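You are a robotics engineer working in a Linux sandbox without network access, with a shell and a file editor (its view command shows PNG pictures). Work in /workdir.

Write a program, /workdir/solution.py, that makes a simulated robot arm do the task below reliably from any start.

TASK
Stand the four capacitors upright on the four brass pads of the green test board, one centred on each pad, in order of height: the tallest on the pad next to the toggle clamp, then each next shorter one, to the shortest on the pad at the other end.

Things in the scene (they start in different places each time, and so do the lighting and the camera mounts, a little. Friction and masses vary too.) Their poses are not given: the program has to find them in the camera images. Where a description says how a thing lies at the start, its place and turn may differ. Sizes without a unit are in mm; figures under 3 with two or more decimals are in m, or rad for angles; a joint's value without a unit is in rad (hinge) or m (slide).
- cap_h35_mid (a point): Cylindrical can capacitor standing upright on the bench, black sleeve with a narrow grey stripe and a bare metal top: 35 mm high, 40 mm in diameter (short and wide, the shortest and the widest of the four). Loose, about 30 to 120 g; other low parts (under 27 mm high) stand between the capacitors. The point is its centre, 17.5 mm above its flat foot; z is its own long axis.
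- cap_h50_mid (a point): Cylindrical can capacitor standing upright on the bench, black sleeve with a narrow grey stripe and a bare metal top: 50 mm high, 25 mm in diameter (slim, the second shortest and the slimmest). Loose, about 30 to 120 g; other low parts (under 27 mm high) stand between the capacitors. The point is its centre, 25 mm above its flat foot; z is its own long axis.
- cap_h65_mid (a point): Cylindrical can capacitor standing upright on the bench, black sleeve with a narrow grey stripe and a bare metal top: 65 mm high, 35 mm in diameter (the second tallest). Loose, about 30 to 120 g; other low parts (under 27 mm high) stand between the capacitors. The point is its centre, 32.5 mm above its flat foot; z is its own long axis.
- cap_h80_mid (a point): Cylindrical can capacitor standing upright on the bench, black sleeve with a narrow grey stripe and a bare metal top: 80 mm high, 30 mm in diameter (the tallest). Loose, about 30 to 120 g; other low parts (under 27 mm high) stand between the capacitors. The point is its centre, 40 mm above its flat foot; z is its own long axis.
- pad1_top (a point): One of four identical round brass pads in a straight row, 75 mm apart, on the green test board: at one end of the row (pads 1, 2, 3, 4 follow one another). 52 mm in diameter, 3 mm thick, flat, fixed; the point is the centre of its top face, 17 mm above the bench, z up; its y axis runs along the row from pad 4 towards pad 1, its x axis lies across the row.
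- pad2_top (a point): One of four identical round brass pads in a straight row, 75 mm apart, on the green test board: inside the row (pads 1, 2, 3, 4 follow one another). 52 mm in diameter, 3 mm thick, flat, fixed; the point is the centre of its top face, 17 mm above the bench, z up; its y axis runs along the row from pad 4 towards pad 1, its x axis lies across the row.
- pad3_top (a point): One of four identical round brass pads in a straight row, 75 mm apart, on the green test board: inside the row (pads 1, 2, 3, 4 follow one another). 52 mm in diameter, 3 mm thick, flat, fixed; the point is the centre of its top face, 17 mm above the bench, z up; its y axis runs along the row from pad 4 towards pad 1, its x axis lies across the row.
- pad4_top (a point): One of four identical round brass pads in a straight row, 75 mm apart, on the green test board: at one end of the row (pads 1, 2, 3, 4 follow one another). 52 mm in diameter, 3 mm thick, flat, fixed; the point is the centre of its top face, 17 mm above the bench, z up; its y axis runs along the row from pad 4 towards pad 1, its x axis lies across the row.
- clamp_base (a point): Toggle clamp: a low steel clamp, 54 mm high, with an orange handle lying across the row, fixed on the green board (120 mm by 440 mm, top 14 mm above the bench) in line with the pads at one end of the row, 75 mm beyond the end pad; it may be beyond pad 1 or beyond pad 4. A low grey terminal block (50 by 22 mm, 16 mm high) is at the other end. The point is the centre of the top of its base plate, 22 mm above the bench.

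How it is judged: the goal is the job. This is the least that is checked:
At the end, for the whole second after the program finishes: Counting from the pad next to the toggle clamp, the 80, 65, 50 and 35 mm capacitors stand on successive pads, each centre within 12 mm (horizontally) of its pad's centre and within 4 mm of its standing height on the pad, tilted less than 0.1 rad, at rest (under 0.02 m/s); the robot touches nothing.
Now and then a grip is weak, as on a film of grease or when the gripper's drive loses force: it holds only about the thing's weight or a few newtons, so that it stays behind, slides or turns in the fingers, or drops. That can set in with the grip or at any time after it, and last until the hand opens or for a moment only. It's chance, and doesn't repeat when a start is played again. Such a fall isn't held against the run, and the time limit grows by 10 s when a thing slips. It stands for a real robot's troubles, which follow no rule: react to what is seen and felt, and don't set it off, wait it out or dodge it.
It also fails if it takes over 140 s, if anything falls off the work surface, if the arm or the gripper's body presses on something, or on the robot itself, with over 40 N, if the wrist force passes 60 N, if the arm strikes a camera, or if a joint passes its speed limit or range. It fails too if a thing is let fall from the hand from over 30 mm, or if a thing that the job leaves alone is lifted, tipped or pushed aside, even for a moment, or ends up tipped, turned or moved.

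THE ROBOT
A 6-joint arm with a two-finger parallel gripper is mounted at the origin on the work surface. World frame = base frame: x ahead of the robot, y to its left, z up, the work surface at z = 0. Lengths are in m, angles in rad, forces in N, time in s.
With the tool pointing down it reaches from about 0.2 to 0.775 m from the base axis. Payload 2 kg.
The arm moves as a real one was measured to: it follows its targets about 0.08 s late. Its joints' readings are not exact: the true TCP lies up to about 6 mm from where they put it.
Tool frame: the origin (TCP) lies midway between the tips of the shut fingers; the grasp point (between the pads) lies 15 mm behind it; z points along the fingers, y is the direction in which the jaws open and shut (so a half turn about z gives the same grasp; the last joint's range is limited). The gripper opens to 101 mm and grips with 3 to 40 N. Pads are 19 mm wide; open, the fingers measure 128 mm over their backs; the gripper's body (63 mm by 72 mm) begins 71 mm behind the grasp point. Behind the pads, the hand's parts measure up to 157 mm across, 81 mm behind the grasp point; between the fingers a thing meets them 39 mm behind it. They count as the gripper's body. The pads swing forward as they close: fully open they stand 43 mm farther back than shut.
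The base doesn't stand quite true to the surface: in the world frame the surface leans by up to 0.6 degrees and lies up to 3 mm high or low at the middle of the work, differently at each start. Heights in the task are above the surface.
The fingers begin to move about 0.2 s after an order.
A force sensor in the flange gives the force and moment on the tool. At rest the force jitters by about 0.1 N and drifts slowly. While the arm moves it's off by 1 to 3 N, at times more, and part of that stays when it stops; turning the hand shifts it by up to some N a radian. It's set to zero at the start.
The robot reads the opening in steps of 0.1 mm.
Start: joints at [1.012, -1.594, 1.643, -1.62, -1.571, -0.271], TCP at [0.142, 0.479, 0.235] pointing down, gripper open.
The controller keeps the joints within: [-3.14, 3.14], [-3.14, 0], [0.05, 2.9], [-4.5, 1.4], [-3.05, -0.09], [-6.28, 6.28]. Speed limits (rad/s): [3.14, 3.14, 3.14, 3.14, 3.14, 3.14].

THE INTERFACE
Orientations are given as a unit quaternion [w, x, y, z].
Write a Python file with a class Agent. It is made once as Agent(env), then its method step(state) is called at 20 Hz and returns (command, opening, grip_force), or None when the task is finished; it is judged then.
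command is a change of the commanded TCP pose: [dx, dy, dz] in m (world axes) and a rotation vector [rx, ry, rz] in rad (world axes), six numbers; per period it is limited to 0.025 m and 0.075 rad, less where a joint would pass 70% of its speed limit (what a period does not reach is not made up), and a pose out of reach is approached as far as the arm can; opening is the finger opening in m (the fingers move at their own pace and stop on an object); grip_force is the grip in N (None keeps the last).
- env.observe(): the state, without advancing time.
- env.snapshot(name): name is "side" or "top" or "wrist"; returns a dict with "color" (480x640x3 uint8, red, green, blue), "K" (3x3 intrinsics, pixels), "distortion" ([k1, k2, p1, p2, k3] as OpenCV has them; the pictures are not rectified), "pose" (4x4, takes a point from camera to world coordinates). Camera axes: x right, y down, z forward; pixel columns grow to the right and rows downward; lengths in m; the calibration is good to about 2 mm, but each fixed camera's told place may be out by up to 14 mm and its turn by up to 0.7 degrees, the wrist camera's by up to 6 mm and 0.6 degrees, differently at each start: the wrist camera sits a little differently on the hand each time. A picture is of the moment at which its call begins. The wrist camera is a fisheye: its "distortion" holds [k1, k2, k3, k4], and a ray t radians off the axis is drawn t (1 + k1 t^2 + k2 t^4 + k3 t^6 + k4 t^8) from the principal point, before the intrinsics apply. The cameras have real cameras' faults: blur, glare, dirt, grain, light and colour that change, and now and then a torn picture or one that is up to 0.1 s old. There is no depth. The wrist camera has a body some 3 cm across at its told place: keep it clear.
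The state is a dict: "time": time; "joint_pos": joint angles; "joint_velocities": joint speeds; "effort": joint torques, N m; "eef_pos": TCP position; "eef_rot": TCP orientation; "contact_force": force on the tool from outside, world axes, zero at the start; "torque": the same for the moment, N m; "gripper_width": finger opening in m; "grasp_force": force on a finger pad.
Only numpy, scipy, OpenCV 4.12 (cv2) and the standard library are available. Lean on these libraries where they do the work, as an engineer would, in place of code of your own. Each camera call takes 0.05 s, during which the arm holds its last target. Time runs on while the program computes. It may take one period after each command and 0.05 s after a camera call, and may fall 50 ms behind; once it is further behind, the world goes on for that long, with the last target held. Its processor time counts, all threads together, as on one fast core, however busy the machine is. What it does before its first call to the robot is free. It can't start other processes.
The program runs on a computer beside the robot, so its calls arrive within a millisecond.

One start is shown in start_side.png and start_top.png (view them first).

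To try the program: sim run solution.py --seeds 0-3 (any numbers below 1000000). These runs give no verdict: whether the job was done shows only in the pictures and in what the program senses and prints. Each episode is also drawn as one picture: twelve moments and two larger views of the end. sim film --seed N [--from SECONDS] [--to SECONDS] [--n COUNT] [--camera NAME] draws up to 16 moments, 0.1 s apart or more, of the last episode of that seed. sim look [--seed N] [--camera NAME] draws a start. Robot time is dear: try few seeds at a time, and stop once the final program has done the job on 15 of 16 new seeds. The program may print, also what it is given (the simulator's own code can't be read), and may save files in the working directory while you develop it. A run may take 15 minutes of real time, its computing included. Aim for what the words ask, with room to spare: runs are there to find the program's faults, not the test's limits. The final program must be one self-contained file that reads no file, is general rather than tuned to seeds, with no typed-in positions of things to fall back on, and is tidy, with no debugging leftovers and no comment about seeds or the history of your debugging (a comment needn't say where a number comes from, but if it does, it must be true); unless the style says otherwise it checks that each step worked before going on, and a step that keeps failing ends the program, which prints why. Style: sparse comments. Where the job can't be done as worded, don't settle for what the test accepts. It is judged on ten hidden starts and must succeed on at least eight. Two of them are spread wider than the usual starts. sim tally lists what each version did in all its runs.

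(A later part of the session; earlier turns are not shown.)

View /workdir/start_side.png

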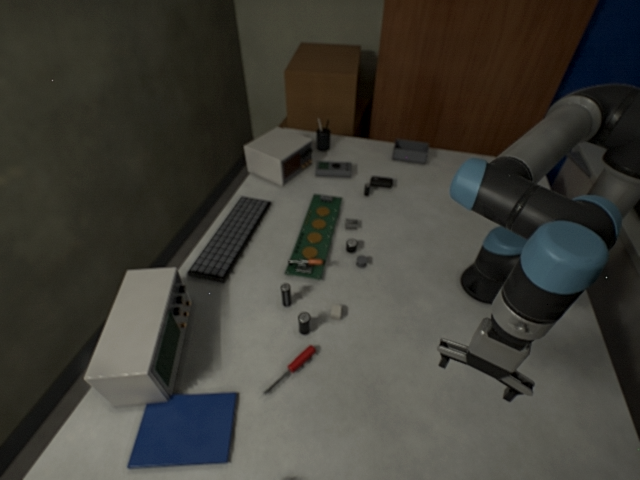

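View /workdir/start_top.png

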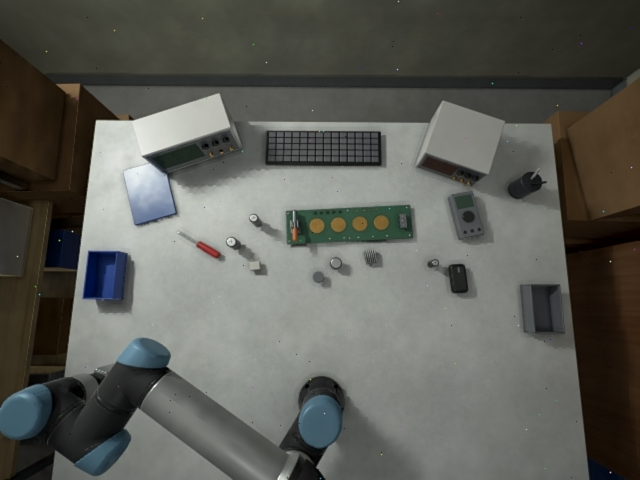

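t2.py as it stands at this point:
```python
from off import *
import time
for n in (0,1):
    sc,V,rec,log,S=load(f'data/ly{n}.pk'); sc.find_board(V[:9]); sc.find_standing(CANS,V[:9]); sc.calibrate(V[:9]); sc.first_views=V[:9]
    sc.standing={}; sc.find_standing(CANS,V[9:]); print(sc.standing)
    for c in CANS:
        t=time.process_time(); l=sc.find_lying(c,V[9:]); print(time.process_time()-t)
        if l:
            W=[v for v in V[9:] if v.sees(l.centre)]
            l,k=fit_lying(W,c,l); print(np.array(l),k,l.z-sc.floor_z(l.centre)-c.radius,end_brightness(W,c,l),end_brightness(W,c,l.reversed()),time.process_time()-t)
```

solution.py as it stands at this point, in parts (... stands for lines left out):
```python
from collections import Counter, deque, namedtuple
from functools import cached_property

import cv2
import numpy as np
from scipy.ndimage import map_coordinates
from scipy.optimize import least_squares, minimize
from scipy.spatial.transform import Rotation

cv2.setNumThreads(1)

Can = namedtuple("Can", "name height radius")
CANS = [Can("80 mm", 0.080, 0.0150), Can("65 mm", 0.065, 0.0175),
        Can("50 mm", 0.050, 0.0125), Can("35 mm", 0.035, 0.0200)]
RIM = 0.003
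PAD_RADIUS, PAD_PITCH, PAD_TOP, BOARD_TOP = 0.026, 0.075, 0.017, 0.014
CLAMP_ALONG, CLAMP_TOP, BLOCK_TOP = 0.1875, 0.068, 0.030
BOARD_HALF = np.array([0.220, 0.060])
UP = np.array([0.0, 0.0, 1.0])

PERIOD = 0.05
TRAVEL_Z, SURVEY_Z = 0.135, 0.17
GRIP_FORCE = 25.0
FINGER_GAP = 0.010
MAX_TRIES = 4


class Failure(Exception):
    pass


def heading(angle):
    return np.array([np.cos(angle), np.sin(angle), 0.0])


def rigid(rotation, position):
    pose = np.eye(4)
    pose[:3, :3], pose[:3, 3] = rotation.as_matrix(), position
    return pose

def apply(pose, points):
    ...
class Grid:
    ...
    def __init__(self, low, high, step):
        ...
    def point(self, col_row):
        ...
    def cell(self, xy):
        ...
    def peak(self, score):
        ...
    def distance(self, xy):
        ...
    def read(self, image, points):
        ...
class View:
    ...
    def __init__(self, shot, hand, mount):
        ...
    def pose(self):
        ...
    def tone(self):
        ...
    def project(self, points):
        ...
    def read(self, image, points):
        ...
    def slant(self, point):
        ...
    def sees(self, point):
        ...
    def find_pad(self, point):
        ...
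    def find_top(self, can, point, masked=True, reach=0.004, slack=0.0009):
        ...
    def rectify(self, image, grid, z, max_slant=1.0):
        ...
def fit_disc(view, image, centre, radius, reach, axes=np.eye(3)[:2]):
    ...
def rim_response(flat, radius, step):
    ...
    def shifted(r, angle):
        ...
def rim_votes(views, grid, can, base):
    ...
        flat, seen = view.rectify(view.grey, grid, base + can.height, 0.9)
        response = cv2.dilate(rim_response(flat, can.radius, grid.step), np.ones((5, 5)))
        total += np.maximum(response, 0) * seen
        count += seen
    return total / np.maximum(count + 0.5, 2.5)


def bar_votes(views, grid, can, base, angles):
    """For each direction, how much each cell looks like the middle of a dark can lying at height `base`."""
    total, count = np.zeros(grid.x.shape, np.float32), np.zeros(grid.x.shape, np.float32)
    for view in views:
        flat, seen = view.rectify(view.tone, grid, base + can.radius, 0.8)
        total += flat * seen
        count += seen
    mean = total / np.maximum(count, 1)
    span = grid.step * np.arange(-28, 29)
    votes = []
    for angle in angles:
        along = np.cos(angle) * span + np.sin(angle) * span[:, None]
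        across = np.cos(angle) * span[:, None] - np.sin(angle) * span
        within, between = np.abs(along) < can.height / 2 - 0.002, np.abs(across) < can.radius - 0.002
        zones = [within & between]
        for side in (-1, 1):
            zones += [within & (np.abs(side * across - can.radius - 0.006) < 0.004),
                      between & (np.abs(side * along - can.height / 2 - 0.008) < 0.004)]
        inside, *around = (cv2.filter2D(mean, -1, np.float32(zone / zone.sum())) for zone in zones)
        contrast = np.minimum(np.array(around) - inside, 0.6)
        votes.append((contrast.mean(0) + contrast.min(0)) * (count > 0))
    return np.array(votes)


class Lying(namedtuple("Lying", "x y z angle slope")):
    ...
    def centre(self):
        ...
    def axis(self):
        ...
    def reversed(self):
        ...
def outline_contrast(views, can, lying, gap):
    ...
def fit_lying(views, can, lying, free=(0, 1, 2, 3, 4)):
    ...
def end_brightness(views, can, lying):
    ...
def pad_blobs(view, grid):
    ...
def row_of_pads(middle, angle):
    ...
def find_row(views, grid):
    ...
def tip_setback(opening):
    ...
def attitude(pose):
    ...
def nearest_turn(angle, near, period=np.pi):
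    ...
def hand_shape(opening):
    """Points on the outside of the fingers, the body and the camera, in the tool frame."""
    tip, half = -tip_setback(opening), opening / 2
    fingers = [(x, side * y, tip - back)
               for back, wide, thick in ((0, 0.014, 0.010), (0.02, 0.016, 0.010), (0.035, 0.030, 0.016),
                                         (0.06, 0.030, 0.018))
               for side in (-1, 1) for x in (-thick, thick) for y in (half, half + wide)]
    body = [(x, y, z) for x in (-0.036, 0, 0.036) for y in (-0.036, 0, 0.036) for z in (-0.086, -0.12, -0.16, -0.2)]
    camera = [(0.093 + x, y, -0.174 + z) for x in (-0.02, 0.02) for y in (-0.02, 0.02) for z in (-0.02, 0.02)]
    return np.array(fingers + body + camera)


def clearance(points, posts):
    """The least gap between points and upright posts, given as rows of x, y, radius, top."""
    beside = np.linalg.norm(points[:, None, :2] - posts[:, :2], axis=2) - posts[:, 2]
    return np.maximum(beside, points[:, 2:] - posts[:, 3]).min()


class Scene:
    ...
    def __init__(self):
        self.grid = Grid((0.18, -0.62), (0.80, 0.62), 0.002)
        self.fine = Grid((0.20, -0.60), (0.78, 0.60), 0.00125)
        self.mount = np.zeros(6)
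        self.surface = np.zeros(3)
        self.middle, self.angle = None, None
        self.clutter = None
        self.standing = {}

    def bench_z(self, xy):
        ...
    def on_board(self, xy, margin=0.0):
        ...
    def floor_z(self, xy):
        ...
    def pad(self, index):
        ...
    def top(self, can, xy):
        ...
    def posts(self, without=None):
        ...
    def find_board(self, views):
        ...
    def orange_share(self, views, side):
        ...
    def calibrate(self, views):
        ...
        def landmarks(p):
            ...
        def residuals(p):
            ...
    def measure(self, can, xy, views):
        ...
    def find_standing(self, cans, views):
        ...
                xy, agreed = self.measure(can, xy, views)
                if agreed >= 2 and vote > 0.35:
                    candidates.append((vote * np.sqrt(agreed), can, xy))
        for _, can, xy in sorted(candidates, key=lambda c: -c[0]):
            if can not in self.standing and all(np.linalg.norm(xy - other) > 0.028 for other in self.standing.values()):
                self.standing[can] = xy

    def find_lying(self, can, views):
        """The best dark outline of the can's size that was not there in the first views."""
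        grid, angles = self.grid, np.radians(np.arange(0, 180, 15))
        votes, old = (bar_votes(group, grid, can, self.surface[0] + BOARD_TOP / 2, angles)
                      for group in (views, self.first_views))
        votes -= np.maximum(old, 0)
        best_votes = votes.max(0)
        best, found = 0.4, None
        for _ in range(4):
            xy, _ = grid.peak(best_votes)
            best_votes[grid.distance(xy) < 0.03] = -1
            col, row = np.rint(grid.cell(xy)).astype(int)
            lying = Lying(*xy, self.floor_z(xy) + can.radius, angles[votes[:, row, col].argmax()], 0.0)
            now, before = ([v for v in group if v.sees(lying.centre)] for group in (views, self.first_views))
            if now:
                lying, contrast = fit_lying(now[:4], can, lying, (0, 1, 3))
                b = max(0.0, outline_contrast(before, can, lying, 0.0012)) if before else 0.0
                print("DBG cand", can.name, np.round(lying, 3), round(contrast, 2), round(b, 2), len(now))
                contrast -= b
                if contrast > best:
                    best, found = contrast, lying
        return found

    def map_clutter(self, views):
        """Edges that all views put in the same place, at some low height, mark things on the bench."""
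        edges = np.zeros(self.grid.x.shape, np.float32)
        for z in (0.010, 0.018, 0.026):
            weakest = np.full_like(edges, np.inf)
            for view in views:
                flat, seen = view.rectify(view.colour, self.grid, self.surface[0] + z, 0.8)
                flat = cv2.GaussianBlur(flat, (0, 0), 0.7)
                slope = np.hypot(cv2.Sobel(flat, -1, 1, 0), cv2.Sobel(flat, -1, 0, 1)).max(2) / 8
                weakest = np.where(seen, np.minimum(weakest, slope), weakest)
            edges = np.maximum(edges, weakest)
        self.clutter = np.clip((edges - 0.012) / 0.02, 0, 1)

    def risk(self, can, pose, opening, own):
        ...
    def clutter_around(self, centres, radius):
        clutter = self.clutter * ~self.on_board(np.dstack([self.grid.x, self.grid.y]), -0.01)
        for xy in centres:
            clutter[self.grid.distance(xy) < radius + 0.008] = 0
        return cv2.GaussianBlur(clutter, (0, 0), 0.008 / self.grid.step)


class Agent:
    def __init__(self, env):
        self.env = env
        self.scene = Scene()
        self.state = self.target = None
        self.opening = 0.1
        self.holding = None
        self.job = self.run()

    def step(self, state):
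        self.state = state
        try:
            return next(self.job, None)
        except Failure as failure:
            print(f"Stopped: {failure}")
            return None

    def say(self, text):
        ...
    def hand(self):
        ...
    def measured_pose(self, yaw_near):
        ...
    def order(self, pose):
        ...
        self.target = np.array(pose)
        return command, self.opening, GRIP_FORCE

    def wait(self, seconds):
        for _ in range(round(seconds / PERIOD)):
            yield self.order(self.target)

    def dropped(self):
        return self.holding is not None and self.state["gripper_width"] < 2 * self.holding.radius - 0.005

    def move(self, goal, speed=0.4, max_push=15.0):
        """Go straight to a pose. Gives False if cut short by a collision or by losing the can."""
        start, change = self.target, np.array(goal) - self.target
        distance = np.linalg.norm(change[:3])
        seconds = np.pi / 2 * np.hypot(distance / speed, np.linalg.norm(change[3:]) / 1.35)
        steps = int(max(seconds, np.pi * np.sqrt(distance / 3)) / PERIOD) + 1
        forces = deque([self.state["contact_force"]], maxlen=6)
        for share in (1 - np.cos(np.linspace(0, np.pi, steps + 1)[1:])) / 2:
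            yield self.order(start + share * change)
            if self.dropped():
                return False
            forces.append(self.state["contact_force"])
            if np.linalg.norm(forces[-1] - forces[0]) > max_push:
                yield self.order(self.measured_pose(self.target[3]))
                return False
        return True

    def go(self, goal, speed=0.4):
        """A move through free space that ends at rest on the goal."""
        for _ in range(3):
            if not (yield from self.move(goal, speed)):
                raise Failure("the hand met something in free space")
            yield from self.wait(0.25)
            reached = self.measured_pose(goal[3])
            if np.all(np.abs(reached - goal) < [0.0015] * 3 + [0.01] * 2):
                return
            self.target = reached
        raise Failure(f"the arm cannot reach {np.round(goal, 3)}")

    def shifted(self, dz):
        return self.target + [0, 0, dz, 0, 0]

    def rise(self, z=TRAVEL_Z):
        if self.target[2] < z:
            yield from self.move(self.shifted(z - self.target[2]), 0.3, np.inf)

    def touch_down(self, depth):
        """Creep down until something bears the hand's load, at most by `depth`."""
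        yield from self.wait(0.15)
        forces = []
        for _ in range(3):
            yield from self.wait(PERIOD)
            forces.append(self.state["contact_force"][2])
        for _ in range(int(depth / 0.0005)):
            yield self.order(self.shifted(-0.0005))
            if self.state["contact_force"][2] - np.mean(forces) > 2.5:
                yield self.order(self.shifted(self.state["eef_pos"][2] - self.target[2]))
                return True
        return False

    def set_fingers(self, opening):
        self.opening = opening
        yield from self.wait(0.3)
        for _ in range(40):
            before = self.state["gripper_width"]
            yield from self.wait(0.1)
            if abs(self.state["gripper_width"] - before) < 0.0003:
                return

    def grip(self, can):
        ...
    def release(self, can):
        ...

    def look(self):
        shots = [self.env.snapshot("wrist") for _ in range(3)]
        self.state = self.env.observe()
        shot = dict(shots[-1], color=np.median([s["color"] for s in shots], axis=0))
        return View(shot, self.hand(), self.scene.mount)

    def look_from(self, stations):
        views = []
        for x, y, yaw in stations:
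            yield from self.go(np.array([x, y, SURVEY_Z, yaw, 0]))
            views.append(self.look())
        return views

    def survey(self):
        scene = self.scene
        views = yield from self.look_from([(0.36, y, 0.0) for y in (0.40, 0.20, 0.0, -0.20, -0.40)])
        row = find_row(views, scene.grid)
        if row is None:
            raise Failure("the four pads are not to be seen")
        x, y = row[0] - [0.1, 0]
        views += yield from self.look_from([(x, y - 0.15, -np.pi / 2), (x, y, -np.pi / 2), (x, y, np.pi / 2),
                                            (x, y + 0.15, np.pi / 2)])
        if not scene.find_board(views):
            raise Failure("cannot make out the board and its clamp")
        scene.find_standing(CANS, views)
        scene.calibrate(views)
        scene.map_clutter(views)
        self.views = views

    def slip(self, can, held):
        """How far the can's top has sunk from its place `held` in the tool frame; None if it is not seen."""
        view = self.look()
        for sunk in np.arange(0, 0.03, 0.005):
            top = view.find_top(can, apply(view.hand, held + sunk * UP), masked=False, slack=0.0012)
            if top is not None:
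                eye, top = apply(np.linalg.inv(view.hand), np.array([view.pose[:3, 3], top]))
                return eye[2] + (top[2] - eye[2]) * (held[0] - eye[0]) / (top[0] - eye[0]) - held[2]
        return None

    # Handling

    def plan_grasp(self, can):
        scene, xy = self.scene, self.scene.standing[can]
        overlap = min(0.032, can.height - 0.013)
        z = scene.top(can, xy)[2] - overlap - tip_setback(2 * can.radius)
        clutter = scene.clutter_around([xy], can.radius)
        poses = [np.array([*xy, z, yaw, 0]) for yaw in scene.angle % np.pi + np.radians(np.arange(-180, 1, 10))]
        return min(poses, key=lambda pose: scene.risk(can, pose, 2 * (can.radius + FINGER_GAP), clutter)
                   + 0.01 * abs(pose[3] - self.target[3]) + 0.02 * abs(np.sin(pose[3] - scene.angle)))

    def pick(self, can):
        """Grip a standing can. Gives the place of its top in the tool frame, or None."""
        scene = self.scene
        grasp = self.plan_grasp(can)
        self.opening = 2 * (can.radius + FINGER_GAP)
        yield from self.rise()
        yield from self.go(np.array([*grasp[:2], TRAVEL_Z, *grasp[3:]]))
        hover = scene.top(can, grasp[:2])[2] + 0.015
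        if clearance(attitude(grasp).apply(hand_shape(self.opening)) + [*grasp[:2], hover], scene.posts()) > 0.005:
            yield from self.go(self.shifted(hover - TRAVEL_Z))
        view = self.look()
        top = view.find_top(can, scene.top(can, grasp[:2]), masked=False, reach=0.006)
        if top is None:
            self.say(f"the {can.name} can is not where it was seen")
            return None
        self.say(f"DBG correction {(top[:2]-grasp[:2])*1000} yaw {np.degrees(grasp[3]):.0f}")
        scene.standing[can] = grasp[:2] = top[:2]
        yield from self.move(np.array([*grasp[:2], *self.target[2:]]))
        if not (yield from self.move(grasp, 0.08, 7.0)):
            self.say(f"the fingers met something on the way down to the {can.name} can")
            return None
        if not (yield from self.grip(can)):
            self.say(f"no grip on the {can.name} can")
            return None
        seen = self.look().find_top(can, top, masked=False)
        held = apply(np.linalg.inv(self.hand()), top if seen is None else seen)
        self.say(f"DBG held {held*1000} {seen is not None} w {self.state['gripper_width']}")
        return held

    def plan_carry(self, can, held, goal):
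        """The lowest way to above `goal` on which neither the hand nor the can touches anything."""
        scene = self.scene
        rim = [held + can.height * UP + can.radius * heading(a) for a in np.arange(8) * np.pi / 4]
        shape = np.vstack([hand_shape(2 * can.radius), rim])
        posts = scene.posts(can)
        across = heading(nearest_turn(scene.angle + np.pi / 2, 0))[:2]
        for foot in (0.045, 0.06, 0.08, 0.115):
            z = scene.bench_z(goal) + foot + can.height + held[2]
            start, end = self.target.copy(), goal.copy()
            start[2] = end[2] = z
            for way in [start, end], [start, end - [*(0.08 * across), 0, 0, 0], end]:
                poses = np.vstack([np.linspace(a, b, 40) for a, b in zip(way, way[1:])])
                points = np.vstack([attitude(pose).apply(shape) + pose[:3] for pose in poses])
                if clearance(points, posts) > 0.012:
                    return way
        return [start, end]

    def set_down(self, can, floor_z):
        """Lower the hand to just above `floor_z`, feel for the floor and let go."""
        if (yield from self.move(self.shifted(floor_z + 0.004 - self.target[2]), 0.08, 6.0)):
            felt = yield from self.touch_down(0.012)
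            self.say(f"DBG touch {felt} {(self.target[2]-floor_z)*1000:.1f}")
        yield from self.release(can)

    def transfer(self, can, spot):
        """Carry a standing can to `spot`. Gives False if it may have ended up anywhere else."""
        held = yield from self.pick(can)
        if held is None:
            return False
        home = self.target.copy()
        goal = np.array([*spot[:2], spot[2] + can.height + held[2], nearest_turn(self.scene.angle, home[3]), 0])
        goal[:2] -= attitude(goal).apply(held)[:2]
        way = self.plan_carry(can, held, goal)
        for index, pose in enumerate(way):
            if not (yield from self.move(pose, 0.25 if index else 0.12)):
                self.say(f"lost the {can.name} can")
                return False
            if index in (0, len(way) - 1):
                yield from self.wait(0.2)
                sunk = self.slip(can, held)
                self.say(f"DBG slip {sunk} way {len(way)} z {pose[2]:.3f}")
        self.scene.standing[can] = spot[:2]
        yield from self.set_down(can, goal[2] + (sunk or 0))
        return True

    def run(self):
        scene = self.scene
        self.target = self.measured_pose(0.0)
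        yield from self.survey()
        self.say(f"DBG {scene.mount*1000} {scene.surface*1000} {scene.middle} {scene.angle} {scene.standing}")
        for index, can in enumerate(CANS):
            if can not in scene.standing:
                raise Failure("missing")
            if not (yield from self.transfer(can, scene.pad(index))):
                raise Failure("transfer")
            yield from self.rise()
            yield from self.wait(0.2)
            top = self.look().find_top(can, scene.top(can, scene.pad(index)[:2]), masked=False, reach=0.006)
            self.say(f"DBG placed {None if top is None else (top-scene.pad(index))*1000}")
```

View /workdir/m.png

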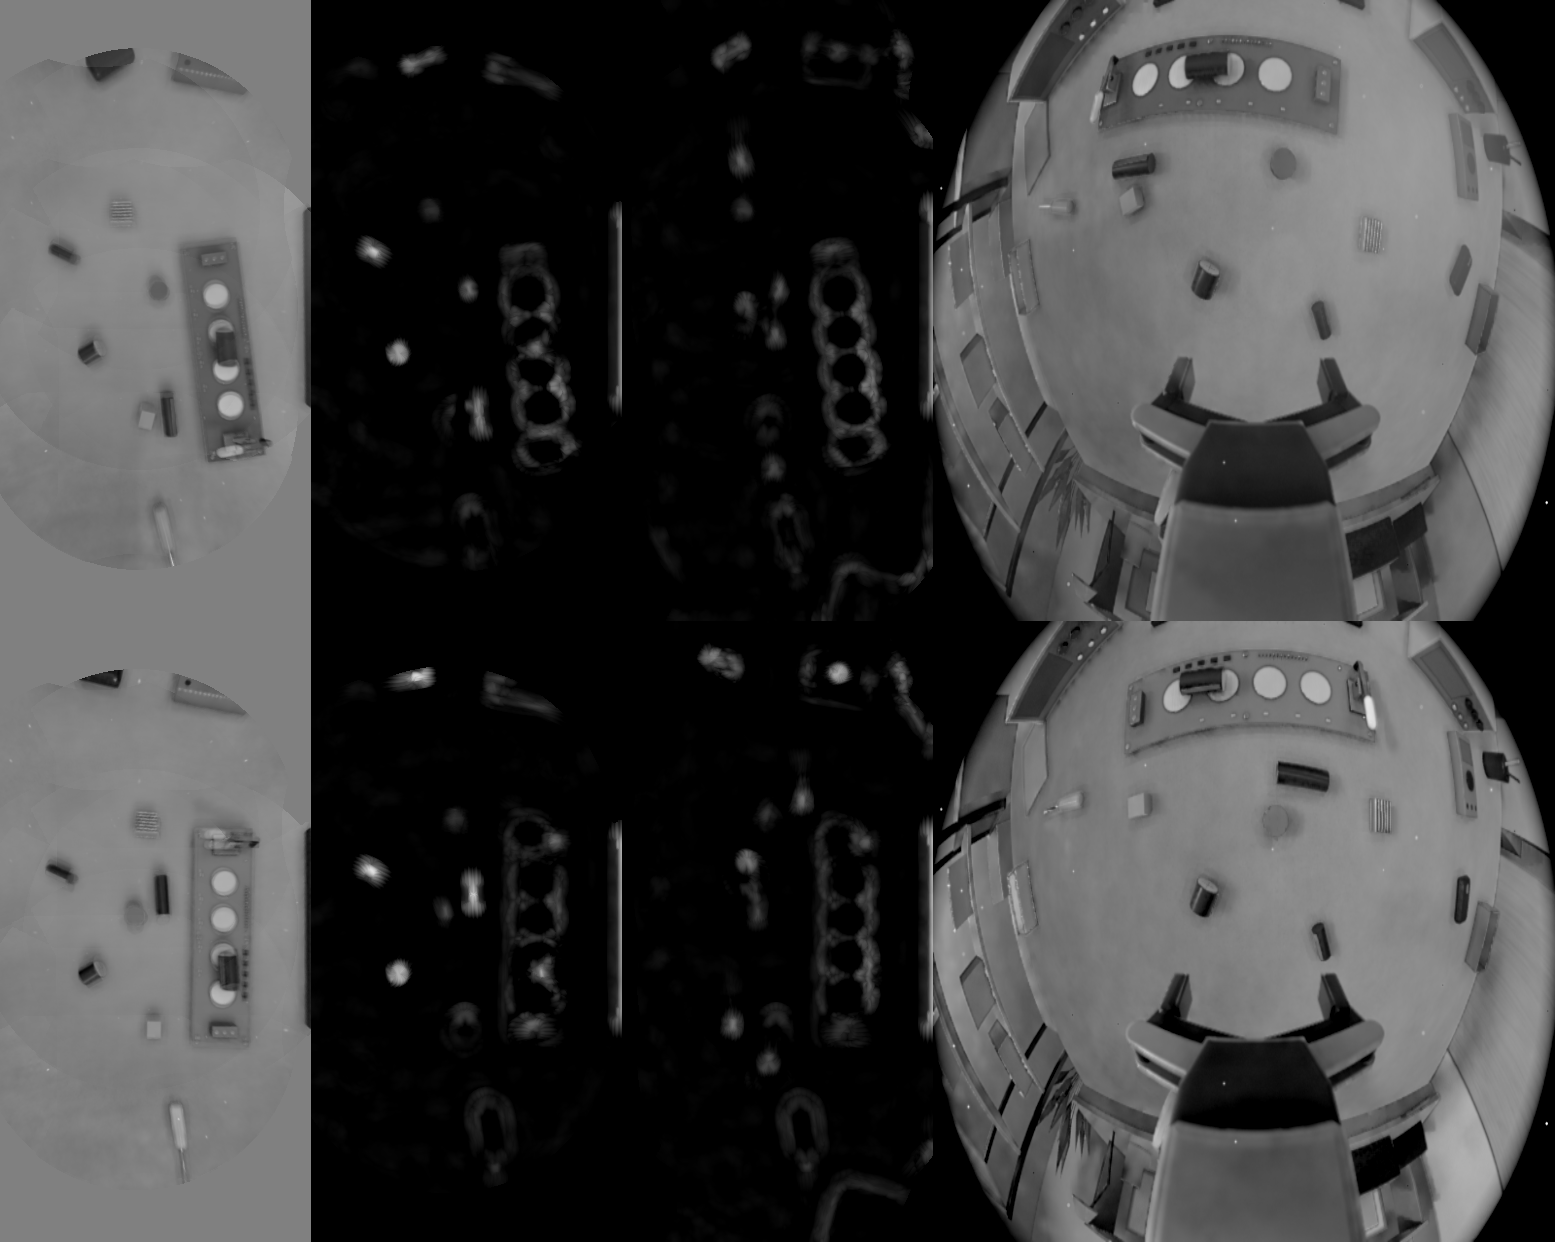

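```bash
cd /workdir; python3 - <<'E'
s=open('solution.py').read()
def rep(a,b):
    global s
    assert s.count(a)==1,(a,s.count(a)); s=s.replace(a,b)
def between(a,b,new):
    global s
    i=s.index(a); j=s.index(b,i) if b else len(s); s=s[:i]+new+s[j:]
between("def bar_votes(","    span = grid.step",'''def mean_tone(views, grid, z):
    total, count = np.zeros(grid.x.shape, np.float32), np.zeros(grid.x.shape, np.float32)
    for view in views:
        flat, seen = view.rectify(view.tone, grid, z, 0.8)
        total += flat * seen
        count += seen
    return total / np.maximum(count, 1)


def bar_votes(tone, grid, can, angles):
    """For each direction, how much each cell looks like the middle of a dark, fallen can."""
''')
rep("cv2.filter2D(mean,","cv2.filter2D(tone,")
rep("votes.append((contrast.mean(0) + contrast.min(0)) * (count > 0))","votes.append(contrast.mean(0) + contrast.min(0))")
between("    def find_lying(","    def map_clutter",'''    def recheck(self, views):
        """Update the cans these views show, and forget those that are gone."""
        for can, xy in list(self.standing.items()):
            place, agreed = self.measure(can, xy, views)
            if agreed:
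                self.standing[can] = place
            elif sum(view.sees(self.top(can, xy)) for view in views) >= 2:
                del self.standing[can]

    def find_lying(self, can, views):
        """The best dark outline of the can's size that was not there in the first views."""
        grid, angles = self.grid, np.radians(np.arange(0, 180, 15))
        board = self.on_board(np.dstack([grid.x, grid.y]))
        tones = [np.where(board, *[mean_tone(group, grid, self.surface[0] + z + can.radius) for z in (BOARD_TOP, 0)])
                 for group in (views, self.first_views)]
        votes, old_votes = (bar_votes(tone, grid, can, angles) for tone in tones)
        votes -= np.maximum(old_votes, 0)
        best_votes = votes.max(0)
        for xy in self.standing.values():
            best_votes[grid.distance(xy) < 0.025] = -1
        best, found = 0.33, None
        for _ in range(6):
            xy, _ = grid.peak(best_votes)
            best_votes[grid.distance(xy) < 0.04] = -1
            col, row = np.rint(grid.cell(xy)).astype(int)
            lying = Lying(*xy, self.floor_z(xy) + can.radius, angles[votes[:, row, col].argmax()], 0.0)
            now, before = ([v for v in group if v.sees(lying.centre)] for group in (views, self.first_views))
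            if now:
                lying, contrast = fit_lying(now[:4], can, lying, (0, 1, 3))
                contrast -= max(0.0, outline_contrast(before, can, lying, 0.0012)) if before else 0.0
                print("DBG cand", can.name, np.round(lying, 3), round(contrast, 2), len(now))
                if contrast > best:
                    best, found = contrast, lying
        return found

''')
rep("        self.clutter = np.clip((edges - 0.012) / 0.02, 0, 1)","        self.clutter = np.minimum(self.clutter, np.clip((edges - 0.012) / 0.02, 0, 1))")
rep("        self.clutter = None\n","        self.clutter = np.ones(self.grid.x.shape, np.float32)\n        self.first_views = []\n")
between("    def risk(","class Agent",'''    def clutter_cost(self, own=(), radius=0.0, blur=0.008):
        """The clutter, blurred, without the board's flat face and what lies within `radius` of the `own` points."""
        clutter = self.clutter * ~self.on_board(np.dstack([self.grid.x, self.grid.y]), -0.01)
        for xy in own:
            clutter[self.grid.distance(xy) < radius] = 0
        return cv2.GaussianBlur(clutter, (0, 0), blur / self.grid.step)

    def risk(self, can, pose, opening, cost):
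        """How near the hand at this pose comes to things other than the can."""
        points = placed(hand_shape(opening), pose)
        height = points[:, 2] - self.bench_z(points)
        risk = 2 * max(0.0, 1 - clearance(points, self.posts(can)) / 0.02) ** 2
        risk += 2 * np.any(self.on_board(points, 0.003) & (height < BOARD_TOP + 0.002))
        low = points[height < 0.04]
        return risk + (self.grid.read(cost, low).mean() if len(low) else 0.0)

    def plan_grasp(self, can, yaw_now):
        xy = self.standing[can]
        z = self.top(can, xy)[2] - min(0.032, can.height - 0.013) - tip_setback(2 * can.radius)
        cost = self.clutter_cost([xy], can.radius + 0.008)
        poses = [np.array([*xy, z, yaw, 0]) for yaw in self.angle % np.pi + np.radians(np.arange(-180, 1, 10))]
        return min(poses, key=lambda pose: self.risk(can, pose, 2 * (can.radius + FINGER_GAP), cost)
                   + 0.01 * abs(pose[3] - yaw_now) + 0.02 * abs(np.sin(pose[3] - self.angle)))

    def plan_lying_grasp(self, can, lying, yaw_now):
        """A grip from above, across the sleeve or from end to end; gives the pose and the width gripped."""
        inner = max(can.height / 2 - 0.012, 0.004)
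        cost = self.clutter_cost(lying.centre + np.linspace(-inner, inner, 9)[:, None] * lying.axis,
                                 can.radius + 0.003, 0.004)
        grips = [(along, 0.0, 2 * can.radius, 4 * abs(along)) for along in np.linspace(-inner, inner, 7)]
        grips.append((0.0, np.pi / 2, can.height, 0.08))
        options = []
        for along, turn, width, penalty in grips:
            point = lying.centre + along * lying.axis
            for depth in (min(0.010, can.radius - 0.005), 0.002):
                pose = np.array([*point[:2], point[2] - depth, nearest_turn(lying.angle + turn, yaw_now / 2), 0])
                pose[2] -= tip_setback(width)
                risk = max(self.risk(can, pose, opening, cost) for opening in (width, width + 2 * TIGHT_GAP))
                options.append((risk + penalty + 0.3 * (depth < 0.005), pose, width))
        print("DBG lying grasp", np.round([o[0] for o in options], 2))
        return min(options, key=lambda option: option[0])[1:]

    def free_spot(self, can, near):
        """Bare bench with room to tilt the hand to either side, and the direction of that tilt."""
        cost, options = self.clutter_cost(blur=0.025), []
        for reach in (0.30, 0.33, 0.36, 0.39):
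            for bearing in np.arange(-0.8, 0.81, 0.1):
                spot, direction = reach * heading(bearing), bearing + np.pi / 2
                swept = spot + np.linspace(-0.2, 0.2, 21)[:, None] * heading(direction) + 0.03 * UP
                crowding = max(0.0, 1 - clearance(swept, self.posts(can)) / 0.09)
                options.append((5 * self.grid.read(cost, swept[7:14]).max() + 2 * crowding
                                + 0.3 * np.linalg.norm(spot[:2] - near[:2]), spot[:2], direction))
        return min(options, key=lambda option: option[0])[1:]

    def plan_carry(self, can, width, load, start, goal):
        """The lowest way to above `goal` on which neither the hand nor its `load` (tool frame points) touches anything."""
        shape, posts = np.vstack([hand_shape(width), load]), self.posts(can)
        front = np.append(-heading(nearest_turn(self.angle + np.pi / 2, 0)), [0, 0])
        for foot in (0.045, 0.06, 0.08, 0.115):
            first, last = start.copy(), goal.copy()
            first[2] = last[2] = self.bench_z(goal) + foot + load[:, 2].max()
            for way in [[first, last]] + [[first, last + d * front, last] for d in (0.08, 0.14)]:
                poses = np.vstack([np.linspace(a, b, 30) for a, b in zip(way, way[1:])])
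                if clearance(np.vstack([placed(shape, pose) for pose in poses]), posts) > 0.012:
                    return way
        return [first, last]


''')
rep('''def clearance(''','''def placed(points, pose):
    return attitude(pose).apply(points) + pose[:3]


def can_shape(can, centre, axis):
    """Points round both ends of a can."""
    across = null_space(axis[None]).T
    return np.array([centre + end * can.height / 2 * axis + can.radius * heading(angle)[:2] @ across
                     for end in (-1, 1) for angle in np.arange(12) * np.pi / 6])


def clearance(''')
rep("from scipy.ndimage","from scipy.linalg import null_space\nfrom scipy.ndimage")
rep("FINGER_GAP = 0.010\n","FINGER_GAP, TIGHT_GAP = 0.010, 0.006\nCAMERA_OFFSET = 0.093\nPICK_TILT = np.radians(40)\nCENTRED = 0.005\n")
rep("(0.093 + x, y","(CAMERA_OFFSET + x, y")
between("class Agent","    def step(",'''class Agent:
    def __init__(self, env):
        self.env = env
        self.scene = Scene()
        self.state = self.target = None
        self.opening = 0.1
        self.held_width = self.held_force = None
        self.last_seen = {}
        self.just_found = set()
        self.job = self.run()

''')
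between("    def dropped(","    def go(",'''    def dropped(self):
        return self.held_width is not None and self.state["gripper_width"] < self.held_width - 0.005

    def faltered(self):
        return self.held_width is not None and self.state["grasp_force"] < 0.75 * self.held_force

    def move(self, goal, speed=0.4, max_push=15.0, watch_grip=False):
        """Go straight to a pose. Gives False if cut short by a contact, a lost can or a weakening grip."""
        start, change = self.target, np.array(goal) - self.target
        distance = np.linalg.norm(change[:3])
        seconds = np.pi / 2 * np.hypot(distance / speed, np.linalg.norm(change[3:]) / 1.35)
        steps = int(max(seconds, np.pi * np.sqrt(distance / 3)) / PERIOD) + 1
        forces = deque([self.state["contact_force"]], maxlen=6)
        for share in (1 - np.cos(np.linspace(0, np.pi, steps + 1)[1:])) / 2:
            yield self.order(start + share * change)
            forces.append(self.state["contact_force"])
            if np.linalg.norm(forces[-1] - forces[0]) > max_push:
                yield self.order(self.measured_pose(self.target[3]))
                return False
            if self.dropped() or watch_grip and self.faltered():
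                return False
        return True

''')
between("    def rise(","    def set_fingers",'''    def rise(self, z=TRAVEL_Z):
        if self.target[2] < z:
            yield from self.move(self.shifted(z - self.target[2]), 0.3, np.inf)

    def creep(self, depth):
        """Go slowly down by `depth`, or until something bears load; gives whether something did."""
        yield from self.wait(0.15)
        forces = []
        for _ in range(3):
            yield from self.wait(PERIOD)
            forces.append(self.state["contact_force"][2])
        steps = int(depth / 0.0005) + 1
        for _ in range(steps):
            yield self.order(self.shifted(-depth / steps))
            if self.state["contact_force"][2] - np.mean(forces) > 2.0:
                yield self.order(self.shifted(self.state["eef_pos"][2] - self.target[2]))
                return True
        return False

''')
between("    def grip(","    # Seeing",'''    def grip(self, width):
        yield from self.set_fingers(0.0)
        if abs(self.state["gripper_width"] - width) > 0.003:
            return False
        self.held_width, self.held_force = width, self.state["grasp_force"]
        return True

    def release(self, width):
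        self.held_width = None
        yield from self.set_fingers(min(width + 2 * TIGHT_GAP, 0.1))
        if self.state["gripper_width"] < width + 0.004:
            raise Failure("the fingers do not open")

    def set_down(self, width, z, doubt=0.004):
        """Lower the hand to about `z`, feel for the floor and let go."""
        if (yield from self.move(self.shifted(min(z + doubt - self.target[2], 0)), 0.08, 6.0)):
            felt = yield from self.creep(max(self.target[2] - z, 0) + 0.005)
            self.say(f"DBG touch {felt} {(self.target[2]-z)*1000:.1f}")
        yield from self.release(width)

    def back_off(self):
        """Leave whatever is between the fingers where it is, and return to an upright hand up high."""
        self.held_width = None
        if self.state["grasp_force"] > 0 and self.state["gripper_width"] > 0.01:
            yield from self.release(self.state["gripper_width"])
        if abs(self.target[4]) > 0.01:
            yield from self.move(self.target + [*attitude(self.target).apply([0, 0, -0.05]), 0, 0], 0.2, np.inf)
        yield from self.rise()
        if abs(self.target[4]) > 0.01:
            yield from self.move([*self.target[:4], 0])

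''')
between("    def look_from(",None,'''    def look_from(self, stations):
        """Pictures with the camera above each station: x, y and the hand's yaw."""
        views = []
        self.opening = 0.1
        for x, y, yaw in stations:
            xy = np.array([x, y]) - CAMERA_OFFSET * heading(yaw)[:2]
            xy *= np.clip(np.linalg.norm(xy), 0.27, 0.74) / np.linalg.norm(xy)
            yield from self.go(np.array([*xy, SURVEY_Z, yaw, 0]))
            views.append(self.look())
        return views

    def sweep(self, x, count, half_width):
        side = 1 if self.target[1] > 0 else -1
        return (yield from self.look_from([(x, side * y, 0.0) for y in np.linspace(half_width, -half_width, count)]))

    def survey(self):
        scene = self.scene
        views = yield from self.sweep(0.43, 5, 0.4)
        row = find_row(views, scene.grid)
        if row is None:
            views += yield from self.sweep(0.58, 4, 0.25)
            row = find_row(views, scene.grid)
        if row is None:
            raise Failure("the four pads are not to be seen")
        for aside in (0.1, 0.03):
            x, y = row[0] - [aside, 0]
            views += yield from self.look_from([(x, y + dy, np.sign(dy) * np.pi / 2) for dy in (-0.24, -0.09, 0.09, 0.24)])
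            if scene.find_board(views):
                break
        else:
            raise Failure("cannot make out the board and its clamp")
        scene.find_standing(CANS, views)
        scene.calibrate(views)
        scene.map_clutter(views)
        scene.first_views = views

    def search(self, can):
        """Look for a can, first where it was last, then all over the bench. Gives its pose if it has fallen."""
        scene, views = self.scene, []
        for wide in (False, True) if can in self.last_seen else (True,):
            if wide:
                views += yield from self.sweep(0.50, 5, 0.46)
            else:
                yaw = self.target[3]
                ahead, aside = heading(yaw)[:2], heading(yaw + np.pi / 2)[:2]
                views += yield from self.look_from([(*(self.last_seen[can] + a * ahead + b * aside), yaw)
                                                    for a, b in ((0.03, 0.09), (-0.11, 0.0), (0.03, -0.09))])
            scene.recheck(views)
            missing = [other for other in CANS if other not in scene.standing]
            scene.find_standing(missing, views)
            self.just_found = set(missing) & set(scene.standing)
            lying = None if can in scene.standing else scene.find_lying(can, views)
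            if lying or can in scene.standing:
                return lying
        raise Failure(f"the {can.name} can is not to be found")

    def examine(self, can, lying):
        """View a fallen can from beyond both ends; gives its pose with the axis pointing to the metal top."""
        yaw = nearest_turn(lying.angle + np.pi / 2, self.target[3] / 2)
        offsets = [d * lying.axis - 0.03 * heading(yaw) for d in (0.19, 0.0, -0.19)]
        views = yield from self.look_from([(*(lying.centre + offset)[:2], yaw) for offset in offsets])
        self.scene.map_clutter(views)
        lying, contrast = fit_lying(views, can, lying)
        resting = self.scene.floor_z(lying.centre) + can.radius
        if lying.z < resting + 0.003:
            lying, contrast = fit_lying(views, can, lying._replace(z=resting, slope=0.0), (0, 1, 3))
        self.say(f"DBG examine {np.array(lying)} {contrast:.2f} {end_brightness(views, can, lying):.2f} {end_brightness(views, can, lying.reversed()):.2f}")
        if contrast < 0.25:
            return None
        return max(lying, lying.reversed(), key=lambda way: end_brightness(views, can, way))

    def sunk(self, can, top):
        """How far the held can's top has sunk from its place `top` in the tool frame; None if it is not seen."""
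        view = self.look()
        for depth in np.arange(0, 0.03, 0.005):
            seen = view.find_top(can, apply(view.hand, top + depth * UP), masked=False, slack=0.0012)
            if seen is not None:
                eye, seen = apply(np.linalg.inv(view.hand), np.array([view.pose[:3, 3], seen]))
                return eye[2] + (seen[2] - eye[2]) * (top[0] - eye[0]) / (seen[0] - eye[0]) - top[2]
        return None

    # Handling

    def pick(self, can):
        """Grip a standing can. Gives the place of its top in the tool frame."""
        scene = self.scene
        grasp = scene.plan_grasp(can, self.target[3])
        top = scene.top(can, grasp[:2])
        self.opening = 2 * (can.radius + FINGER_GAP)
        yield from self.go(np.array([*grasp[:2], TRAVEL_Z, *grasp[3:]]))
        hover = self.shifted(top[2] + 0.015 - TRAVEL_Z)
        if clearance(placed(hand_shape(self.opening), hover), scene.posts(can)) > 0.005:
            yield from self.go(hover)
        seen = self.look().find_top(can, top, masked=False, reach=0.006)
        if seen is not None:
            self.say(f"DBG correction {(seen[:2]-grasp[:2])*1000} yaw {np.degrees(grasp[3]):.0f}")
            top, grasp[:2] = seen, seen[:2]
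        elif can not in self.just_found:
            raise Setback("is not where it was seen")
        self.just_found.discard(can)
        yield from self.move([*grasp[:2], *self.target[2:]])
        if not (yield from self.move(grasp, 0.08, 7.0)):
            raise Setback("could not be reached: the fingers met something")
        if not (yield from self.grip(2 * can.radius)):
            raise Setback("was not gripped")
        seen = self.look().find_top(can, top, masked=False)
        self.say(f"DBG held {seen is not None} w {self.state['gripper_width']:.4f} f {self.held_force:.1f} {self.state['grasp_force']:.1f}")
        return apply(np.linalg.inv(self.hand()), top if seen is None else seen)

    def carry(self, can, way, speed=0.25):
        """Follow a way with the can in hand; gives False if the hand had to stop short."""
        for pose in way:
            arrived = yield from self.move(pose, 0.12 if pose[2] > self.target[2] + 0.002 else speed, watch_grip=True)
            self.last_seen[can] = self.target[:2]
            if not arrived:
                break
        yield from self.wait(0.2)
        if self.dropped():
            raise Setback("slipped from the fingers")
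        return arrived

    def deliver(self, can, width, load, goal):
        """Carry a load to above `goal`, going on more gently if the grip weakens."""
        for speed in (0.25, 0.15, 0.15):
            self.held_force = self.state["grasp_force"]
            if (yield from self.carry(can, self.scene.plan_carry(can, width, load(), self.target, goal), speed)):
                return
            self.say(f"the grip on the {can.name} can changed on the way")
        raise Failure(f"the {can.name} can cannot be carried")

    def transfer(self, can, spot):
        """Move a standing can to `spot` and check that it stands there."""
        scene, width = self.scene, 2 * can.radius
        self.last_seen[can] = scene.standing[can]
        top = yield from self.pick(can)
        home = self.target.copy()
        goal = np.array([*spot[:2], spot[2] + can.height + top[2], nearest_turn(scene.angle, home[3]), 0])
        goal[:2] -= attitude(goal).apply(top)[:2]

        def load():
            return can_shape(can, top + (can.height / 2 + (self.sunk(can, top) or 0.0)) * UP, UP)

        firm = not self.faltered() and (yield from self.carry(can, [self.shifted(0.015)]))
        sunk = self.sunk(can, top)
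        self.say(f"DBG lift {firm} {sunk} f {self.state['grasp_force']:.1f}")
        if not firm or (sunk or 0.0) > 0.003:
            self.say(f"the grip on the {can.name} can is weak; taking a new one")
            yield from self.set_down(width, home[2] + (sunk or 0.0))
            spot = home
        else:
            yield from self.deliver(can, width, load, goal)
            sunk = self.sunk(can, top)
            self.say(f"DBG arrive {sunk} z {self.target[2]:.3f} f {self.state['grasp_force']:.1f}")
            yield from self.set_down(width, goal[2] + (sunk or 0.0), 0.03 if sunk is None else 0.004)
        yield from self.rise()
        yield from self.wait(0.2)
        seen = self.look().find_top(can, scene.top(can, spot[:2]), masked=False, reach=0.006)
        if seen is None:
            raise Setback("is not seen where it was set down")
        self.say(f"DBG placed {(seen[:2]-spot[:2])*1000}")
        scene.standing[can] = seen[:2]

    def grip_lying(self, grasp, width):
        """Come down on a fallen can, feeling for the floor with the finger tips, and grip it."""
        yield from self.move([*grasp[:2], *self.target[2:]])
        if not (yield from self.move(grasp + [0, 0, 0.012, 0, 0], 0.04, 6.0)):
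            raise Setback("could not be reached: the fingers met something")
        if (yield from self.creep(0.012)):
            yield from self.move(self.shifted(0.003 + tip_setback(self.opening) - tip_setback(width)), max_push=np.inf)
        if not (yield from self.grip(width)):
            raise Setback("was not gripped")

    def lay_clear(self, can, lying):
        """Move a fallen can to bare bench, lying the way in which the hand can tilt; gives its new pose."""
        scene = self.scene
        grasp, width = scene.plan_lying_grasp(can, lying, self.target[3])
        self.say(f"DBG lying grasp {grasp} {width}")
        self.opening = min(width + 2 * TIGHT_GAP, 0.1)
        yield from self.go(np.array([*grasp[:2], TRAVEL_Z, *grasp[3:]]))
        yield from self.go(self.shifted(grasp[2] + can.radius + 0.03 - TRAVEL_Z))
        yield from self.grip_lying(grasp, width)
        to_tool = np.linalg.inv(self.hand())
        centre = apply(to_tool, lying.centre)
        load = can_shape(can, centre, to_tool[:3, :3] @ lying.axis)
        spot, direction = scene.free_spot(can, lying.centre)
        turn = nearest_turn(direction - lying.angle, -grasp[3] / 4)
        goal = np.array([*spot, scene.bench_z(spot) + load[:, 2].max(), grasp[3] + turn, 0])
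        goal[:2] -= attitude(goal).apply(centre)[:2]
        yield from self.deliver(can, width, lambda: load, goal)
        yield from self.set_down(width, goal[2], 0.006)
        return Lying(*spot, scene.bench_z(spot) + can.radius, lying.angle + turn, 0.0)

    def stand_up(self, can, lying):
        """Grip a fallen can with the hand tilted towards its top, and turn it upright."""
        scene, width = self.scene, 2 * can.radius
        yield from self.rise(0.07)
        self.opening = width + 2 * FINGER_GAP
        above = np.array([*lying.centre[:2], 0.07, nearest_turn(lying.angle, 0, 2 * np.pi), 0])
        yield from self.go(above)
        lying, contrast = fit_lying([self.look()], can, lying._replace(angle=above[3]), (0, 1, 3))
        self.say(f"DBG relaid {np.array(lying)} {above} {contrast:.2f}")
        if contrast < 0.25:
            raise Setback("rolled away")
        along = max(can.height / 2 - 0.028, 0.005)
        grasp = np.array([*(lying.centre + along * lying.axis), lying.angle, PICK_TILT])
        bite = min((can.radius - 0.010) / np.cos(PICK_TILT), 0.010)
        grasp[:3] += attitude(grasp).apply([0, 0, bite + tip_setback(width)])
        yield from self.go(grasp + [0, 0, can.radius + 0.025, 0, 0])
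        yield from self.grip_lying(grasp, width)
        foot = apply(np.linalg.inv(self.hand()), lying.centre - can.height / 2 * lying.axis)
        upright = np.array([*lying.centre[:2], scene.bench_z(lying.centre), lying.angle, PICK_TILT - np.pi / 2])
        upright[:3] -= attitude(upright).apply(foot)
        raised = upright + [0, 0, 0.018, 0, 0]
        for pose in self.shifted(raised[2] - self.target[2]), raised:
            self.held_force = 0.0
            if not (yield from self.carry(can, [pose])):
                raise Setback("met something while being turned")
        yield from self.set_down(width, upright[2], 0.006)
        yield from self.back_off()
        yield from self.go(np.array([*lying.centre[:2], TRAVEL_Z, lying.angle, 0]))
        seen = self.look().find_top(can, scene.top(can, lying.centre[:2]), masked=False, reach=0.008)
        if seen is None:
            raise Setback("did not stay upright")
        scene.standing[can] = seen[:2]

    def recover(self, can):
        lying = yield from self.search(can)
        if lying:
            self.say(f"the {can.name} can has fallen over; standing it up")
            self.last_seen[can] = lying.centre[:2]
            lying = yield from self.examine(can, lying)
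            if lying is None:
                raise Setback("cannot be made out from close by")
            lying = yield from self.lay_clear(can, lying)
            yield from self.stand_up(can, lying)

    def inspect_row(self):
        scene = self.scene
        yaw = nearest_turn(scene.angle, self.target[3])
        points = [scene.middle - 0.07 * heading(yaw)[:2] + d * heading(yaw + np.pi / 2)[:2] for d in (-0.05, 0.05)]
        views = yield from self.look_from([(*point, yaw) for point in points])
        self.last_seen.update(scene.standing)
        scene.recheck(views)

    def next_can(self):
        """A can that is missing, else the tallest one whose pad is free for it; None when all are in place."""
        scene = self.scene
        for can in CANS:
            if can not in scene.standing:
                return can
        astray = [can for can in CANS if self.offset(can) > CENTRED]
        for can in astray:
            if all(np.linalg.norm(xy - self.pad_of(can)[:2]) > can.radius + other.radius + 0.01
                   for other, xy in scene.standing.items() if other != can):
                return can
        if astray:
            raise Failure("the cans stand on each other's pads")
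        return None

    def pad_of(self, can):
        return self.scene.pad(CANS.index(can))

    def offset(self, can):
        return np.linalg.norm(self.scene.standing[can] - self.pad_of(can)[:2])

    def run(self):
        scene, tries = self.scene, Counter()
        self.target = self.measured_pose(0.0)
        yield from self.survey()
        self.say(f"DBG {scene.mount*1000} {scene.surface*1000} {scene.middle} {scene.angle:.2f} {[(c.name,x) for c,x in scene.standing.items()]}")
        while True:
            if self.next_can() is None:
                yield from self.inspect_row()
            can = self.next_can()
            if can is None:
                break
            tries[can] += 1
            if tries[can] > MAX_TRIES:
                raise Failure(f"the {can.name} can is still not on its pad after {MAX_TRIES} tries")
            try:
                if can in scene.standing:
                    yield from self.transfer(can, self.pad_of(can))
                else:
                    yield from self.recover(can)
            except Setback as setback:
                self.say(f"the {can.name} can {setback}")
                scene.standing.pop(can, None)
                yield from self.back_off()
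        self.say("done; off centre by " + ", ".join(f"{1000 * self.offset(can):.1f}" for can in CANS) + " mm")
''')
rep('''class Failure(Exception):
    pass
''','''class Failure(Exception):
    """The job cannot go on."""


class Setback(Exception):
    """A step went wrong: the can has to be found again."""
''')
rep("MAX_TRIES = 4","MAX_TRIES = 8")
open('solution.py','w').write(s)
E
OMP_NUM_THREADS=1 python3 t2.py | grep -v DBG
cat > exp2.py <<'E'

Base2=Agent
class Agent(Base2):
    """Fault injection: let go of one can in mid carry."""
    armed=None; fired=False
    def deliver(s,can,width,load,goal):
        if not s.fired:
            rng=np.random.default_rng(int(s.scene.middle[0]*1e3))
            if can==CANS[PICK if PICK is not None else rng.integers(4)]:
                s.armed=(goal[:2].copy(),np.linalg.norm(goal[:2]-s.target[:2])*rng.uniform(.1,.7))
        yield from super().deliver(can,width,load,goal)
    def order(s,pose):
        c,o,f=super().order(pose)
        if s.armed and np.linalg.norm(pose[:2]-s.armed[0])<s.armed[1]+.04:
            s.armed=None; s.fired=True; s.hold=4; s.say('INJECT')
        if s.fired and s.hold>0:
            s.hold-=1; o=s.held_width+.006 if s.held_width else o
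        return c,o,f
    def faltered(s):
        return False if s.fired and s.state['time']<getattr(s,'t0',1e9) and s.mark() else super().faltered()
    def mark(s):
        if not hasattr(s,'t0'): s.t0=s.state['time']+.6
        return True
PICK=0
E
cat solution.py tail.py exp2.py > dev.py; sim run dev.py --seeds 4-5
```

```text
{}
2.0346806859999997
[ 0.52   0.215  0.013  1.467 -0.016] 0.6515939831733704 -0.0033521493720043895 -0.7515726 -0.8207197 2.122705314
1.5496858119999999
[0.629 0.075 0.033 1.558 0.137] 0.5567432641983032 -0.002311099734692363 -0.24493074 -1.0975113 1.7054348310000007
1.4941791789999996
[ 0.297 -0.119  0.01   0.467  0.036] 0.7057467103004456 -0.0008833707753637971 -0.79183245 -0.9366808 1.6345252269999992
1.5748660720000007
[0.357 0.086 0.016 2.672 0.054] 0.518749475479126 -0.004099526385006977 -0.60652447 -0.13587475 1.8045115770000013
{}
2.0150595499999984
[ 0.506 -0.075  0.013  1.502 -0.09 ] 0.7598221302032471 -0.001940536828896399 -0.101511 -0.7613354 2.1863492110000013
1.6705429359999968
[0.632 0.08  0.035 1.576 0.147] 0.6629712581634521 -0.0006859926157814812 -0.34542036 -1.5054915 1.824672134
1.5874155620000003
[ 0.29  -0.121  0.009  0.435  0.006] 0.7124713063240051 -0.0011546404661061608 -1.0474572 -1.0860839 1.7218121149999988
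1.5580690990000008
[ 0.497 -0.091  0.017  1.552  0.113] 0.46257808804512024 -0.0027706794215687225 -0.83309007 -0.9434557 1.7449621919999991
seed 4: ran (107.42 s, 5.97 s of it while the program computed)
  peaks (forces smoothed over 0.04 s; joint_speed as a share of its limit): {'wrist_N': 35.45, 'joint_speed': 0.5}
  printed:
     16.3 s  DBG [ 0.605  0.862  0.24   4.04  -7.467 10.944] [-0.124 -4.021 -3.974] [0.566 0.031] -1.70 [('80 mm', array([0.378, 0.284])), ('35 mm', array([ 0.391, -0.212])), ('65 mm', array([0.462, 0.09 ])), ('50 mm', array([ 0.381, -0.34 ]))]
     21.2 s  DBG correction [ 0.551 -0.268] yaw 82
     22.9 s  DBG held True w 0.0291 f 22.3 22.3
     23.5 s  DBG lift True -2.7848158580104365e-05 f 22.6
     25.4 s  INJECT
     26.1 s  the 80 mm can slipped from the fingers
    DBG cand 80 mm [ 0.403 -0.07   0.016  1.91   0.   ] 0.57 3
    DBG cand 80 mm [ 0.8   -0.154  0.015  1.557  0.   ] 0.19 1
    DBG cand 80 mm [ 0.801 -0.119  0.015  1.555  0.   ] 0.15 1
    DBG cand 80 mm [ 0.801 -0.007  0.014  1.569  0.   ] 0.14 1
    DBG cand 80 mm [0.801 0.037 0.014 1.569 0.   ] 0.13 1
    DBG cand 80 mm [0.585 0.187 0.028 3.037 0.   ] 0.19 2
     29.9 s  the 80 mm can has fallen over; standing it up
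     36.6 s  DBG examine [ 0.402 -0.067  0.016  1.919  0.   ] 0.77 -0.74 -0.21
    DBG lying grasp [0.18 0.48 0.11 0.41 0.06 0.36 0.01 0.31 0.05 0.34 0.14 0.44 0.29 0.59 0.3  0.6 ]
     36.6 s  DBG lying grasp [ 0.402 -0.067  0.003 -1.223  0.   ] 0.03
     47.1 s  DBG touch True -0.1
     48.6 s  DBG relaid [ 0.295 -0.053  0.016 -1.795  0.   ] [ 0.294 -0.06   0.07  -1.771  0.   ] 0.61
     57.2 s  DBG touch True 0.0
     61.6 s  DBG correction [-0.16   0.202] yaw -98
     63.3 s  DBG held True w 0.0292 f 21.8 21.8
     63.9 s  DBG lift True -2.92189914242319e-06 f 22.6
     66.5 s  DBG arrive 0.00011463572249550275 z 0.091 f 22.6
     67.9 s  DBG touch True -0.3
     69.2 s  DBG placed [ 0.667 -0.84 ]
     72.0 s  DBG correction [-0.106  0.992] yaw -28
     73.8 s  DBG held True w 0.0342 f 22.5 22.5
     74.4 s  DBG lift True 3.128958639872503e-05 f 23.0
     77.0 s  DBG arrive -0.00022789449586149702 z 0.074 f 23.0
     78.3 s  DBG touch True 0.1
     79.7 s  DBG placed [ 0.048 -0.272]
     82.4 s  DBG correction [0.061 0.616] yaw -98
     84.1 s  DBG held True w 0.0241 f 21.8 21.8
     84.7 s  DBG lift True -2.52447672883932e-05 f 22.1
     89.4 s  DBG arrive 7.085991828442717e-07 z 0.076 f 22.1
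     91.0 s  DBG touch True 0.7
     92.4 s  DBG placed [ 0.41  -0.628]
     95.0 s  DBG correction [0.061 0.701] yaw -98
     96.5 s  DBG held True w 0.0392 f 22.6 22.6
     97.1 s  DBG lift True 5.326387511366687e-05 f 23.5
    101.3 s  DBG arrive -1.8424779872190655e-05 z 0.053 f 23.5
    102.6 s  DBG touch True 0.9
    104.1 s  DBG placed [ 0.555 -0.674]
    106.0 s  done; off centre by 2.2, 1.2, 1.2, 1.1 mm
    data/run_566_31.pk
seed 5: ran (114.55 s, 6.05 s of it while the program computed)
  peaks (forces smoothed over 0.04 s; joint_speed as a share of its limit): {'wrist_N': 11.25, 'joint_speed': 0.49}
  printed:
     16.6 s  DBG [-1.203  2.927  1.058 -1.749 -6.789 -1.311] [-0.029  3.433  6.887] [0.654 0.143] 4.64 [('65 mm', array([ 0.482, -0.008])), ('80 mm', array([0.416, 0.127])), ('50 mm', array([0.403, 0.401])), ('35 mm', array([ 0.336, -0.413]))]
     21.6 s  DBG correction [0.767 0.011] yaw 86
     23.3 s  DBG held True w 0.0292 f 21.8 21.8
     23.9 s  DBG lift True 2.6880423436029255e-05 f 22.5
     25.3 s  INJECT
     26.0 s  the 80 mm can slipped from the fingers
    DBG cand 80 mm [ 0.647  0.327  0.03  -0.63   0.   ] 0.22 2
    DBG cand 80 mm [ 0.594 -0.014  0.028 -0.071  0.   ] 0.66 3
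    DBG cand 80 mm [ 0.628 -0.014  0.028  0.523  0.   ] 0.16 3
    DBG cand 80 mm [ 0.456  0.146  0.014 -0.271  0.   ] 0.11 3
    DBG cand 80 mm [ 0.557 -0.029  0.013  0.955  0.   ] 0.19 3
    DBG cand 80 mm [0.389 0.356 0.016 0.619 0.   ] 0.18 1
     29.7 s  the 80 mm can has fallen over; standing it up
     35.3 s  DBG examine [ 0.594 -0.011  0.028 -0.019  0.   ] 0.65 -0.83 -1.07
    DBG lying grasp [6.66 6.96 6.6  6.9  6.14 6.44 6.91 7.21 5.46 5.77 7.24 7.54 5.06 5.36 2.9  2.91]
     35.3 s  DBG lying grasp [ 0.594 -0.011 -0.003  1.552  0.   ] 0.08
     47.3 s  DBG touch True 0.7
     50.6 s  DBG relaid [ 0.274  0.121  0.013 -1.19   0.   ] [ 0.276  0.117  0.07  -1.171  0.   ] 0.72
     59.3 s  DBG touch True -0.4
     64.1 s  DBG correction [0.005 0.566] yaw -94
     65.8 s  DBG held True w 0.0292 f 21.6 21.6
     66.4 s  DBG lift True 6.456561106777531e-05 f 22.5
     69.8 s  DBG arrive -1.442837170066713e-06 z 0.089 f 22.5
     71.3 s  DBG touch True -0.7
     72.6 s  DBG placed [ 0.164 -0.811]
     76.9 s  DBG correction [ 0.572 -0.676] yaw 56
     78.7 s  DBG held True w 0.0342 f 22.7 22.7
     79.3 s  DBG lift True 5.3098805009380023e-05 f 23.0
     81.7 s  DBG arrive -0.00022077577265590398 z 0.074 f 23.0
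     83.0 s  DBG touch True 0.4
     84.4 s  DBG placed [-0.897 -0.379]
     87.3 s  DBG correction [-0.46  -0.446] yaw 46
     89.0 s  DBG held True w 0.0241 f 22.3 22.3
     89.6 s  DBG lift True -3.1050627850165435e-06 f 22.1
     92.8 s  DBG arrive -9.472459006661105e-05 z 0.061 f 22.1
     94.3 s  DBG touch True -0.8
     95.7 s  DBG placed [-0.661  0.787]
     99.6 s  DBG correction [ 1.03  -0.275] yaw 66
    101.2 s  DBG held True w 0.0391 f 23.5 23.5
    101.8 s  DBG lift True -5.723159823061569e-05 f 23.5
    107.9 s  DBG arrive -0.00033815139208569905 z 0.054 f 23.4
    109.2 s  DBG touch True 1.0
    110.6 s  DBG placed [-0.702 -0.805]
    113.2 s  done; off centre by 1.5, 1.0, 0.9, 2.1 mm
    data/run_654_143.pk
seed 4 drawn, picture: /workdir/pics/film_14_4.png
seed 5 drawn, picture: /workdir/pics/film_14_5.png
2 run
```

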